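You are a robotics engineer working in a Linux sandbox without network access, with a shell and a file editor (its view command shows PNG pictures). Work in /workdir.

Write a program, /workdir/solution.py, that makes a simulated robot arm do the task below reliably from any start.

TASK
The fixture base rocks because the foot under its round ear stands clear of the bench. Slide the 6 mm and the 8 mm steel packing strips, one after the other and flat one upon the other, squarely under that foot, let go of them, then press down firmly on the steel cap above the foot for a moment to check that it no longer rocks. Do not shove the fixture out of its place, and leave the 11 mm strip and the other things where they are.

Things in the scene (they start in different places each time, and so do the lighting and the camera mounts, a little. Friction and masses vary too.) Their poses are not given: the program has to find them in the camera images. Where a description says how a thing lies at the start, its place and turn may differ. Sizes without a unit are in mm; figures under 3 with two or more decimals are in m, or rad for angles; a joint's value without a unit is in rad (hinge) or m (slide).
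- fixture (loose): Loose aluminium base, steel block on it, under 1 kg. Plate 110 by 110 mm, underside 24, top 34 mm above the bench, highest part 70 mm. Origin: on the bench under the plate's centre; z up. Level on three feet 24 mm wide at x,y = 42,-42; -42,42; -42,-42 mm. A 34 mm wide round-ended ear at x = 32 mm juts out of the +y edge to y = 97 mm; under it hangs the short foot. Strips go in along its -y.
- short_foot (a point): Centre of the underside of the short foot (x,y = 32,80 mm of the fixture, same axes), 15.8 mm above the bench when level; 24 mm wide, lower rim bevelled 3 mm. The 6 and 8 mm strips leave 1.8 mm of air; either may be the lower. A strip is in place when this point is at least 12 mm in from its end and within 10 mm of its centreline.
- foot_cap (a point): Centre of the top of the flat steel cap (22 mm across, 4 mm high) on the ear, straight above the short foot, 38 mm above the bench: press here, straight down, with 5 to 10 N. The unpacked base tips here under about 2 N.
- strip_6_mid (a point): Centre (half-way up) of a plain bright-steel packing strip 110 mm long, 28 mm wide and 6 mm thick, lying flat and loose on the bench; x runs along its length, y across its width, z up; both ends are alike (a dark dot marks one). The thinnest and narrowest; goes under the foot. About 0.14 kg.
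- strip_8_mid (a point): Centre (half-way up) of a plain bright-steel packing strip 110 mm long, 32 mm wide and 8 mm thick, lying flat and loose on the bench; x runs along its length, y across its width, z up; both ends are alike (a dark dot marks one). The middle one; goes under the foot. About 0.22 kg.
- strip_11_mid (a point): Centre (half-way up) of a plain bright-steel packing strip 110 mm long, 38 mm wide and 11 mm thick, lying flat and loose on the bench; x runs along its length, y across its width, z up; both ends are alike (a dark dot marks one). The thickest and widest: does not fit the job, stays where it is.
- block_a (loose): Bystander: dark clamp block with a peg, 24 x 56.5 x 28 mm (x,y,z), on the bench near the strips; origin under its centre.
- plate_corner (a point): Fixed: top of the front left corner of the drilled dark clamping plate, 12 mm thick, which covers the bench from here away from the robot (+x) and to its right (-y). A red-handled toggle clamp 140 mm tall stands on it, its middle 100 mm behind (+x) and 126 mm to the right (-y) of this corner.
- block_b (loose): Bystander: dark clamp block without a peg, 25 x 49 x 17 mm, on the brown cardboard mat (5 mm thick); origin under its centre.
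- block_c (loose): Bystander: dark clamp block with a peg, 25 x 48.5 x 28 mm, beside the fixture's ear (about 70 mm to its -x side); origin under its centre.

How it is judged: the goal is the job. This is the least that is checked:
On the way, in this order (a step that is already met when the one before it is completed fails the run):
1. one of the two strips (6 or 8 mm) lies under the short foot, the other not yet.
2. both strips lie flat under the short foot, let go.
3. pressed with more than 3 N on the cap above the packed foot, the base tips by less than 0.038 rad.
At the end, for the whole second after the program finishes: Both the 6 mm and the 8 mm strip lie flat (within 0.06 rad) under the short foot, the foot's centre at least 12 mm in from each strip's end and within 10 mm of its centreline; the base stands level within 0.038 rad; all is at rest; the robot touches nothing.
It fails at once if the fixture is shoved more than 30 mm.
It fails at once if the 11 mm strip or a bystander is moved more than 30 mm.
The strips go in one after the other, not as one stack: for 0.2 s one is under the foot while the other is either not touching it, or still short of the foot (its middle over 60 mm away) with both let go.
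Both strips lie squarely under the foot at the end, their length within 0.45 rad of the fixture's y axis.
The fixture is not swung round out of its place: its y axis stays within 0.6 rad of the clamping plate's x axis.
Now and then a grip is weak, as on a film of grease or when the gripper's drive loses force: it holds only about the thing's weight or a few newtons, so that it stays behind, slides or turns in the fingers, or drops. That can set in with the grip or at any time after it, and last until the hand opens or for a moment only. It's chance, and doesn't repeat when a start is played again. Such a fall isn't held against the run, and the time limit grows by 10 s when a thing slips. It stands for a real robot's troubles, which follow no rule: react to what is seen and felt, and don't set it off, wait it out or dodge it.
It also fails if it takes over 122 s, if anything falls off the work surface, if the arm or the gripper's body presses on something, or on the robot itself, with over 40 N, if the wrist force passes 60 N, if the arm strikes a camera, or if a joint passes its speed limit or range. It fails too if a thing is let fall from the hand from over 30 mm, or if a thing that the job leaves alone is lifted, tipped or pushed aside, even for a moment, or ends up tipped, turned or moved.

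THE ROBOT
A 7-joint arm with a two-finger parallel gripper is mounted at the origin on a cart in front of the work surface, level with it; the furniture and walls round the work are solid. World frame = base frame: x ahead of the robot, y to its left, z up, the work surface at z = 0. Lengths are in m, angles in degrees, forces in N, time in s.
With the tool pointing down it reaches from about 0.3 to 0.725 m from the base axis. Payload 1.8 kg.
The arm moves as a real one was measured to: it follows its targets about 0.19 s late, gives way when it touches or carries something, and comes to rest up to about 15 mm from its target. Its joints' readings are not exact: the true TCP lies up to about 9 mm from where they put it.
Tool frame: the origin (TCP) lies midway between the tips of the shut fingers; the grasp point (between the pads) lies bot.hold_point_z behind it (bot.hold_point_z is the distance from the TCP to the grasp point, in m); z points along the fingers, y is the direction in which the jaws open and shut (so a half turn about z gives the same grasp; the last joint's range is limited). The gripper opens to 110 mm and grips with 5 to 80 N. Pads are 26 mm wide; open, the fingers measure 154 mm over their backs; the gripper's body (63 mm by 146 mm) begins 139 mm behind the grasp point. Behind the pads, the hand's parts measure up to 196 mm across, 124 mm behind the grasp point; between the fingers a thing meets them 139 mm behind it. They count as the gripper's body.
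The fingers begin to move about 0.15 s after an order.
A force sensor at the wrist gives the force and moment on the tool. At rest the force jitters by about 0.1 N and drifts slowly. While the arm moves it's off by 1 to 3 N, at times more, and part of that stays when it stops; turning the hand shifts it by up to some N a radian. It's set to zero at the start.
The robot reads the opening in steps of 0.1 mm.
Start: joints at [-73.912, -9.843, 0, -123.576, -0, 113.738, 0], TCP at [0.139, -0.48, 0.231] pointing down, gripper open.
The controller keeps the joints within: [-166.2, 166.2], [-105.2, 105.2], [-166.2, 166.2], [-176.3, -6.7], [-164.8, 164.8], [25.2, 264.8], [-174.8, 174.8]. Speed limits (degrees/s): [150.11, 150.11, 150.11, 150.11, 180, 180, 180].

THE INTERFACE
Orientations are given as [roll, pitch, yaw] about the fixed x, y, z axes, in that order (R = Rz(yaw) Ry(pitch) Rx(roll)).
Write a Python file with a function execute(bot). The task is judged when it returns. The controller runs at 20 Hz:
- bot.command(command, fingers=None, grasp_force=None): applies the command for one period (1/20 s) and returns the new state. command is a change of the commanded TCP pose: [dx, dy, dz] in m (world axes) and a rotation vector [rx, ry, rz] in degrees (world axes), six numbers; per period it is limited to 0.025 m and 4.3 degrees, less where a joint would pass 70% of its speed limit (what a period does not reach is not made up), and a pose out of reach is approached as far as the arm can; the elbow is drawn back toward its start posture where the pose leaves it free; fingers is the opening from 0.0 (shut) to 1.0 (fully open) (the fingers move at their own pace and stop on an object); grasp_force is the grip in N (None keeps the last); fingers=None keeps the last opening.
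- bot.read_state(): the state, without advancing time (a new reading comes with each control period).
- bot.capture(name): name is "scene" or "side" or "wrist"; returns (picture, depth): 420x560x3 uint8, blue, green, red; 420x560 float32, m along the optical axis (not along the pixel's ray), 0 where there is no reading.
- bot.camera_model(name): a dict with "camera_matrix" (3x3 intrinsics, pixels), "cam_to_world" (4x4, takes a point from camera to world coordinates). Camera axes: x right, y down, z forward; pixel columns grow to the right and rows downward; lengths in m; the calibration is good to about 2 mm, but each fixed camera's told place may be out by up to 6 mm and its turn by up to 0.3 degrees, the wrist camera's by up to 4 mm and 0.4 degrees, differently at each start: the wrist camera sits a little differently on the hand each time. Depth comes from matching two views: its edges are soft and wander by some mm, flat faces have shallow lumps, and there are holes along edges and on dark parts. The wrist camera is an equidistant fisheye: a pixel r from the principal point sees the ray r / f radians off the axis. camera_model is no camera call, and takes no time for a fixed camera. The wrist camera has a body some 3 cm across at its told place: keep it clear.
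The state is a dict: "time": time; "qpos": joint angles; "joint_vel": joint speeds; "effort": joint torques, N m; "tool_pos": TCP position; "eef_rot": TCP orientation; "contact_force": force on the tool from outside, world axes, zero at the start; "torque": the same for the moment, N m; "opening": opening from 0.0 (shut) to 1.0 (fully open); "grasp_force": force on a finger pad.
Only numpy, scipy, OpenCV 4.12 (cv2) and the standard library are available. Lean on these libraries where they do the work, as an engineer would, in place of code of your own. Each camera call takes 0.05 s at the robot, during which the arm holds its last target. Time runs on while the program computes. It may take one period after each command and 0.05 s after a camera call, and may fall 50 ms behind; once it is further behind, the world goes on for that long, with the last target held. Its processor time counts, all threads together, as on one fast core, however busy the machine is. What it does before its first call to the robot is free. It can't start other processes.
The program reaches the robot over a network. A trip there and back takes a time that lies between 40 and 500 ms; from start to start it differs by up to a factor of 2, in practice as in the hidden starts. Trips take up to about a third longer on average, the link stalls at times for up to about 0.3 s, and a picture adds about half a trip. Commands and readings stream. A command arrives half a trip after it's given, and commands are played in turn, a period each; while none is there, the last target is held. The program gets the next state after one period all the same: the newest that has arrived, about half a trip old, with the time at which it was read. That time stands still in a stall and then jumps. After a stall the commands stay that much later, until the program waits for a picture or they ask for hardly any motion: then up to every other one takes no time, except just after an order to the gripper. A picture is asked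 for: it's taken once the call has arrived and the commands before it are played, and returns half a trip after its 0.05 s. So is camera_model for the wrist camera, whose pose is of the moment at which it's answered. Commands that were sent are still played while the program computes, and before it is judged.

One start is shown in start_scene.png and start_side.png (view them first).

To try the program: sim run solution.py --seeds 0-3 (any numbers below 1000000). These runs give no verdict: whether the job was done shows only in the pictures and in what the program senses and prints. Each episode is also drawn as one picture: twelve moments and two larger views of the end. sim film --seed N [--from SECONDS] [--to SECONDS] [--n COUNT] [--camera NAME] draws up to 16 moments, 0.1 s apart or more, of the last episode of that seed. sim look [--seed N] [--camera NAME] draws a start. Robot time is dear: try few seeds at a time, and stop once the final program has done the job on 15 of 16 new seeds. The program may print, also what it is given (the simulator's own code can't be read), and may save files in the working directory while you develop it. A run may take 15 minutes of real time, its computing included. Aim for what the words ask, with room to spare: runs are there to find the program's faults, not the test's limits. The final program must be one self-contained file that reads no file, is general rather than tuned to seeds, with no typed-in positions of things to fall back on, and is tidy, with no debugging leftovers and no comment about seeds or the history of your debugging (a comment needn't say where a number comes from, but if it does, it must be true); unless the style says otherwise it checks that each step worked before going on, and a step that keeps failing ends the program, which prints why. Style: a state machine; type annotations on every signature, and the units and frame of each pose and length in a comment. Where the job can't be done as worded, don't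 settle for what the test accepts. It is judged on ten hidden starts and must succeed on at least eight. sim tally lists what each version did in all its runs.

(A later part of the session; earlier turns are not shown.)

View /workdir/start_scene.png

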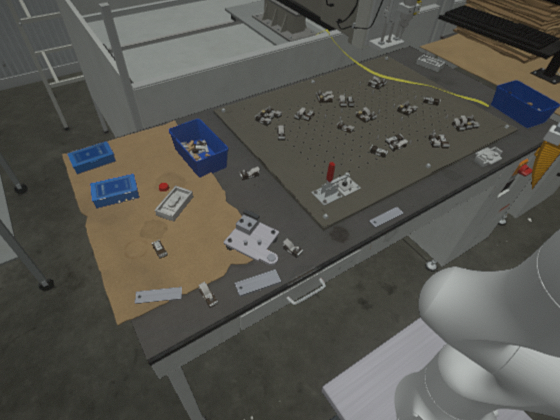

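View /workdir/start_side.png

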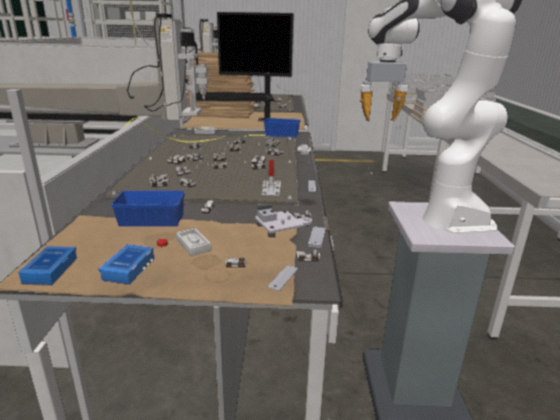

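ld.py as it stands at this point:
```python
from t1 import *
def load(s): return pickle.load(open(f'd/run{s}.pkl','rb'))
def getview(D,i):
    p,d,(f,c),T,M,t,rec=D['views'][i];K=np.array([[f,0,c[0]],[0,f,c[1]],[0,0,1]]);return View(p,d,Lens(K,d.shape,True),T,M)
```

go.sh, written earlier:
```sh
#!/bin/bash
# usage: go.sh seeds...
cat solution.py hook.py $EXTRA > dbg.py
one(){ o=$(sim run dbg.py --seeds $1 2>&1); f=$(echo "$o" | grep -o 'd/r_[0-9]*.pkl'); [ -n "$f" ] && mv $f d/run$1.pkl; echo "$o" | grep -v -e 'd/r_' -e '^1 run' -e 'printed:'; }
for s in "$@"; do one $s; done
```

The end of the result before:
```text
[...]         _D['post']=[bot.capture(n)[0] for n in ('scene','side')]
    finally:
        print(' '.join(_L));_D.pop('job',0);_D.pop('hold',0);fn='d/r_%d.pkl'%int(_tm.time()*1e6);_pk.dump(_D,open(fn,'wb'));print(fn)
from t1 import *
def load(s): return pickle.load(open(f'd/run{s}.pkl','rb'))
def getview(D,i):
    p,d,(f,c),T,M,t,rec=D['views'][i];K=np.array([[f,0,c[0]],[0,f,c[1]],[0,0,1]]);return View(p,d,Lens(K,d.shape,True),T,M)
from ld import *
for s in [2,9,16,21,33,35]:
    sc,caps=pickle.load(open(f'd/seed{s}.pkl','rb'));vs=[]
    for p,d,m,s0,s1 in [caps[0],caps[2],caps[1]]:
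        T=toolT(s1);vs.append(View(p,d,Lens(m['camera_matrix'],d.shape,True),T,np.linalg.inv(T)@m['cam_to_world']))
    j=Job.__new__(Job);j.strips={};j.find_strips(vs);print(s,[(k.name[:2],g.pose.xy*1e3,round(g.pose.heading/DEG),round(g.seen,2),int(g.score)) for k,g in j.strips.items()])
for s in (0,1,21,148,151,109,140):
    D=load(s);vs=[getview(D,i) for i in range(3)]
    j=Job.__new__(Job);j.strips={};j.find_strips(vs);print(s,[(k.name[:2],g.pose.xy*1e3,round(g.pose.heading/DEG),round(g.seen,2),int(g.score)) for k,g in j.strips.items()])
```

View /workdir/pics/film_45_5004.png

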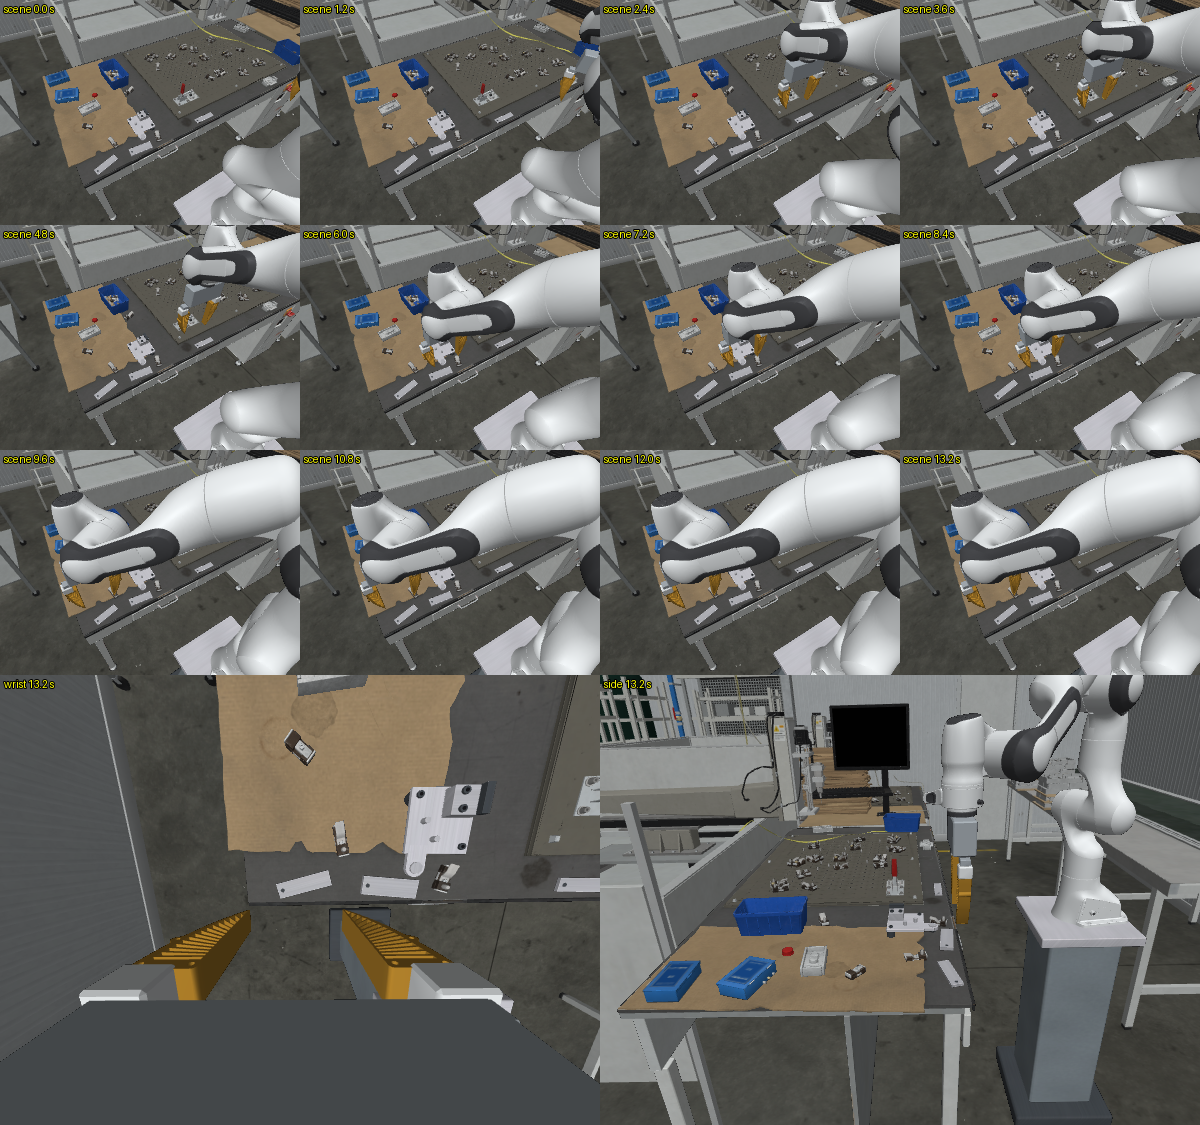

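```bash
cd /workdir && ./go.sh 5004; cat > t3.py <<'E'
from ld import *
import sys
s=sys.argv[1]
D=load(s);vs=[getview(D,i) for i in range(3)]
j=Job.__new__(Job);j.strips={};j.packed=[];j.find_strips(vs)
rec=D['views'][1][6][0];j.fixture=Pose(rec[0],rec[1]);j.view=vs[1]
L=Approach().lane(j.fixture)
print('foot',L.xy,L.heading/DEG)
for k,g in j.strips.items():print(k.name,g.pose.xy*1e3,L.to_local(g.pose.xy)*1e3,round(wrap(g.pose.heading-L.heading)/DEG),round(g.seen,2),int(g.score))
o=j.fixed_obstacles();a=plan_approach(j.fixture,o);print(a,a.room(j.fixture,o))
v=vs[1];G=grid(.16,.16,.0004);P=L.to_base(G[::-1,::-1]);im=np.dstack([v.sample(D['views'][1][0][...,c],np.dstack([P,v.bench_z(P)+.01])) for c in range(3)]).astype(np.uint8).copy()
for p in L.to_local(o[:,:2]):
    cv2.circle(im,(int(400-p[1]/.0004),int(400-p[0]/.0004)),1,(0,0,255),-1)
cv2.circle(im,(400,400),30,(0,255,0),1)
cv2.imwrite('a.png',im)
E
python3 t3.py 5004
```

View /workdir/a.png

```text
seed 5004: ran (16.91 s, 0.6 s of it while the program computed)
  peaks (forces smoothed over 0.04 s; joint_speed as a share of its limit): {'wrist_N': 2.71, 'joint_speed': 0.26}
    stopped: something that must stay where it is blocks the way to the foot
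    |survey@1
seed 5004 drawn, picture: /workdir/pics/film_46_5004.png
foot [0.5 0.1] 0.0
11 mm strip [431.2 155.1] [-41.3  31.1] 86 0.96 4549
8 mm strip [432.9 328. ] [-39.7 203.9] 106 0.97 3942
6 mm strip [ 428.7 -236.7] [ -43.8 -360.8] 90 0.95 3384
Approach(turned=np.float64(0.0), left=0.0, nose=0.063, swing=np.float64(0.0)) -0.015927949666976957
```

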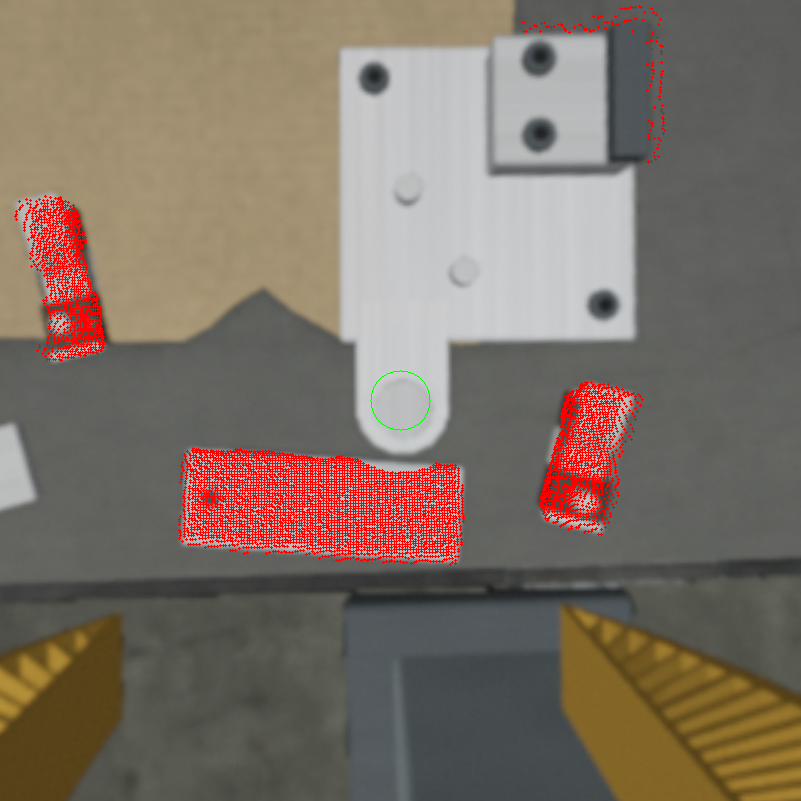

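```bash
cd /workdir && md5sum solution.py && sim run solution.py --seeds 5008-5011 2>&1 | tee d/final_b.txt
```

View /workdir/pics/film_45_5006.png

```text
0d91d4af8f4b6be866bcb36f9844ec90  solution.py
seed 5008: ran (74.02 s, 0.98 s of it while the program computed)
  peaks (forces smoothed over 0.04 s; joint_speed as a share of its limit): {'wrist_N': 8.58, 'joint_speed': 0.48}
  printed:
    8 mm strip: 28 mm in, 2 mm off centre, 1 degrees off square, 4% in sight
    6 mm strip: 28 mm in, 0 mm off centre, 0 degrees off square, 30% in sight
    pressed with 7.6 N; the cap stood 3.5 mm below its level height
    done: the foot is packed and the base stands firm
seed 5009: ran (71.1 s, 0.97 s of it while the program computed)
  peaks (forces smoothed over 0.04 s; joint_speed as a share of its limit): {'wrist_N': 8.27, 'joint_speed': 0.41}
  printed:
    8 mm strip: 26 mm in, 1 mm off centre, 1 degrees off square, 54% in sight
    6 mm strip: 29 mm in, 1 mm off centre, 0 degrees off square, 51% in sight
    pressed with 7.5 N; the cap stood 2.2 mm below its level height
    done: the foot is packed and the base stands firm
seed 5010: ran (65.25 s, 1.01 s of it while the program computed)
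  peaks (forces smoothed over 0.04 s; joint_speed as a share of its limit): {'wrist_N': 8.25, 'joint_speed': 0.61}
  printed:
    8 mm strip: 25 mm in, 1 mm off centre, 0 degrees off square, 54% in sight
    6 mm strip: 27 mm in, 1 mm off centre, 2 degrees off square, 52% in sight
    pressed with 7.5 N; the cap stood 1.9 mm below its level height
    done: the foot is packed and the base stands firm
seed 5011: ran (69.78 s, 1.27 s of it while the program computed)
  peaks (forces smoothed over 0.04 s; joint_speed as a share of its limit): {'wrist_N': 7.73, 'joint_speed': 0.65}
  printed:
    8 mm strip: 26 mm in, 2 mm off centre, 0 degrees off square, 54% in sight
    6 mm strip: 28 mm in, 1 mm off centre, 0 degrees off square, 52% in sight
    pressed with 7.7 N; the cap stood 2.0 mm below its level height
    done: the foot is packed and the base stands firm
seed 5008 drawn, picture: /workdir/pics/film_50_5008.png
seed 5009 drawn, picture: /workdir/pics/film_50_5009.png
seed 5010 drawn, picture: /workdir/pics/film_50_5010.png
seed 5011 drawn, picture: /workdir/pics/film_50_5011.png
4 run
```

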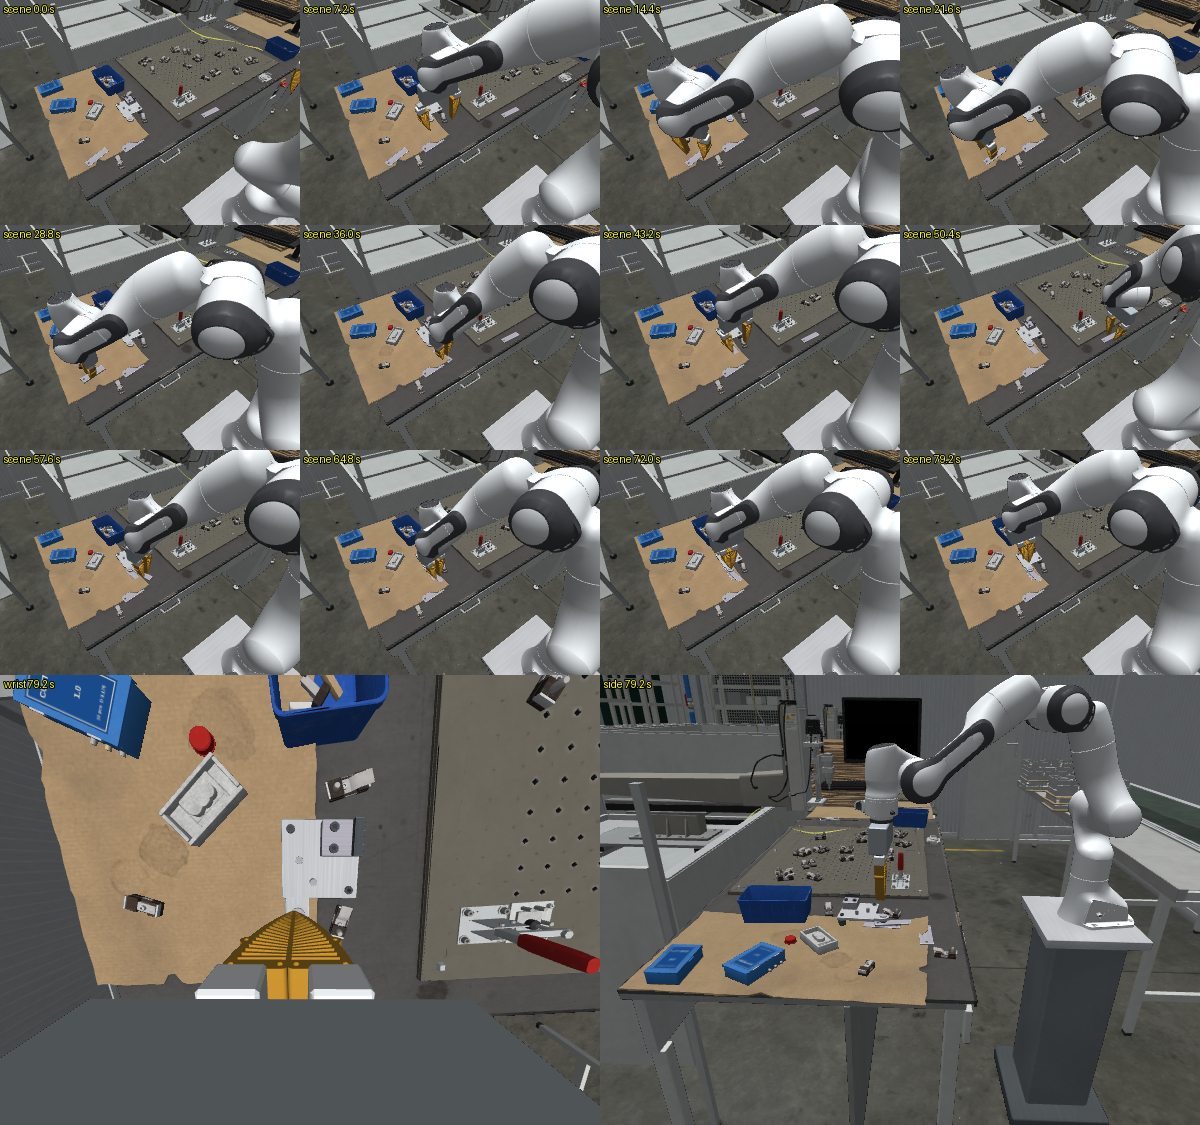

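```bash
cd /workdir && sim run solution.py --seeds 5012-5015 2>&1 | tee d/final_c.txt; sim tally | tail -4
```

```text
seed 5012: ran (67.33 s, 1.22 s of it while the program computed)
  peaks (forces smoothed over 0.04 s; joint_speed as a share of its limit): {'wrist_N': 7.16, 'joint_speed': 0.62}
  printed:
    6 mm strip: 24 mm in, 3 mm off centre, 0 degrees off square, 17% in sight
    8 mm strip: 23 mm in, 2 mm off centre, 1 degrees off square, 57% in sight
    pressed with 7.3 N; the cap stood 2.0 mm below its level height
    done: the foot is packed and the base stands firm
seed 5013: ran (80.88 s, 0.88 s of it while the program computed)
  peaks (forces smoothed over 0.04 s; joint_speed as a share of its limit): {'wrist_N': 8.34, 'joint_speed': 0.65}
  printed:
    22.3 s, 8 mm strip: it slipped out of the fingers; going on with LOCATE
    8 mm strip: 27 mm in, 0 mm off centre, 0 degrees off square, 53% in sight
    6 mm strip: 31 mm in, 1 mm off centre, 0 degrees off square, 46% in sight
    pressed with 7.7 N; the cap stood 2.4 mm below its level height
    done: the foot is packed and the base stands firm
seed 5014: ran (68.7 s, 1.02 s of it while the program computed)
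  peaks (forces smoothed over 0.04 s; joint_speed as a share of its limit): {'wrist_N': 8.71, 'joint_speed': 0.69}
  printed:
    something stands close to the foot: the strips will lie 6 degrees off square to clear it
    8 mm strip: 27 mm in, 3 mm off centre, 6 degrees off square, 37% in sight
    6 mm strip: 27 mm in, 2 mm off centre, 6 degrees off square, 40% in sight
    pressed with 8.0 N; the cap stood 2.6 mm below its level height
    done: the foot is packed and the base stands firm
seed 5015: ran (68.39 s, 0.87 s of it while the program computed)
  peaks (forces smoothed over 0.04 s; joint_speed as a share of its limit): {'wrist_N': 8.26, 'joint_speed': 0.65}
  printed:
    8 mm strip: 27 mm in, 2 mm off centre, 1 degrees off square, 53% in sight
    6 mm strip: 28 mm in, 1 mm off centre, 0 degrees off square, 50% in sight
    pressed with 7.4 N; the cap stood 2.2 mm below its level height
    done: the foot is packed and the base stands firm
seed 5012 drawn, picture: /workdir/pics/film_54_5012.png
seed 5013 drawn, picture: /workdir/pics/film_54_5013.png
seed 5014 drawn, picture: /workdir/pics/film_54_5014.png
seed 5015 drawn, picture: /workdir/pics/film_54_5015.png
4 run
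version 15, dbg.py: 1 runs, on seeds 114; peak wrist force 8 N, highest fall 0 mm, largest shift of a thing to be left alone 0 mm
version 16, dbg.py: 1 runs, on seeds 125; peak wrist force 8 N, highest fall 34 mm, largest shift of a thing to be left alone 4 mm
version 17, dbg.py: 3 runs, on seeds 125,157,5004; peak wrist force 8 N, highest fall 0 mm, largest shift of a thing to be left alone 0 mm
version 18, solution.py as it stands: 16 runs, on seeds 5000-5015; peak wrist force 9 N, highest fall 0 mm, largest shift of a thing to be left alone 1 mm
```

```bash
cd /workdir && python3 - <<'E'
import cv2,glob,numpy as np
T=[]
for s in range(5000,5016):
    f=[x for x in sorted(glob.glob(f'pics/film_*_{s}.png')) if '_46_' not in x][0]
    im=cv2.imread(f)[675:,600:][170:320,210:410]
    im=cv2.resize(im,None,fx=2,fy=2,interpolation=cv2.INTER_CUBIC);cv2.putText(im,str(s),(4,18),0,.6,(0,255,255),2);T.append(im)
cv2.imwrite('a.png',np.vstack([np.hstack(T[i:i+4]) for i in range(0,16,4)]))
E
grep -n -i -E 'seed|debug|todo|pickle|open\(' solution.py; python3 -m pyflakes solution.py 2>&1 | head; python3 - <<'E'
import ast
t=ast.parse(open('/workdir/solution.py').read())
for n in ast.walk(t):
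    if isinstance(n,ast.FunctionDef):
        if n.returns is None or any(a.annotation is None and a.arg!='self' for a in n.args.args):print('unannotated',n.name)
E
md5sum solution.py
```

View /workdir/a.png

```text
0d91d4af8f4b6be866bcb36f9844ec90  solution.py
```

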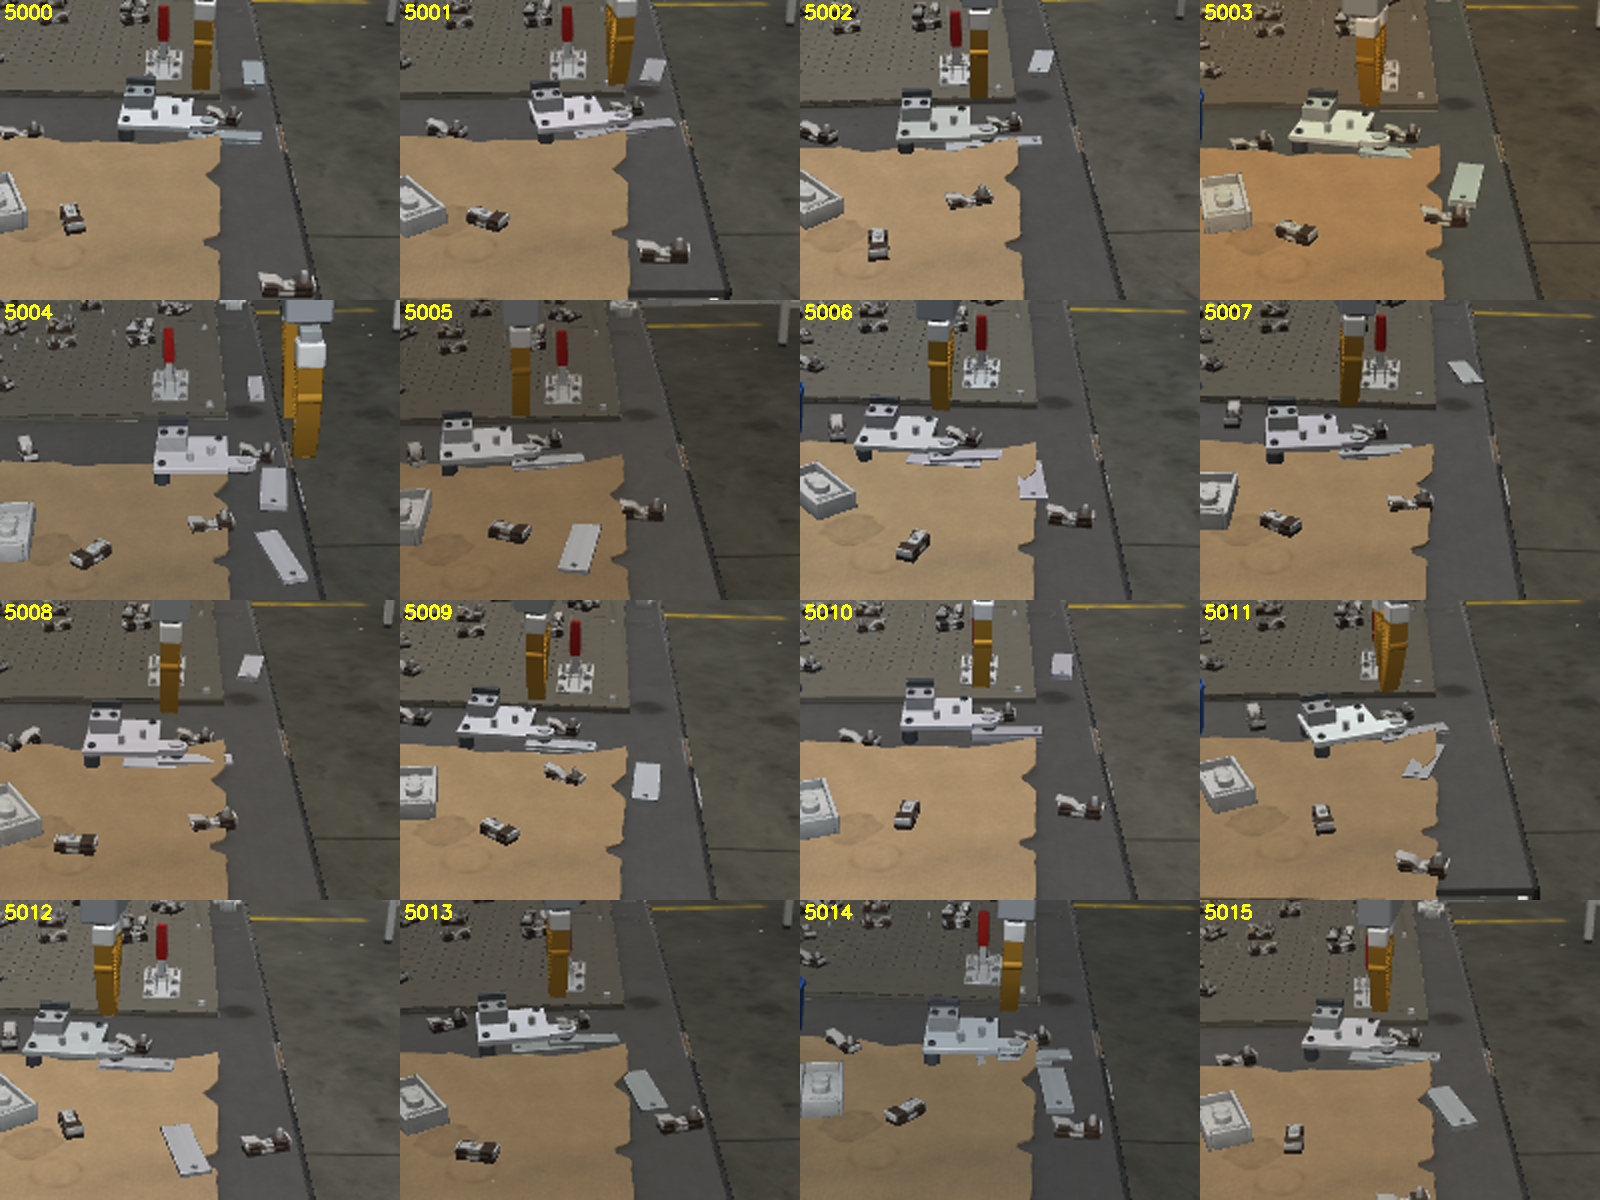

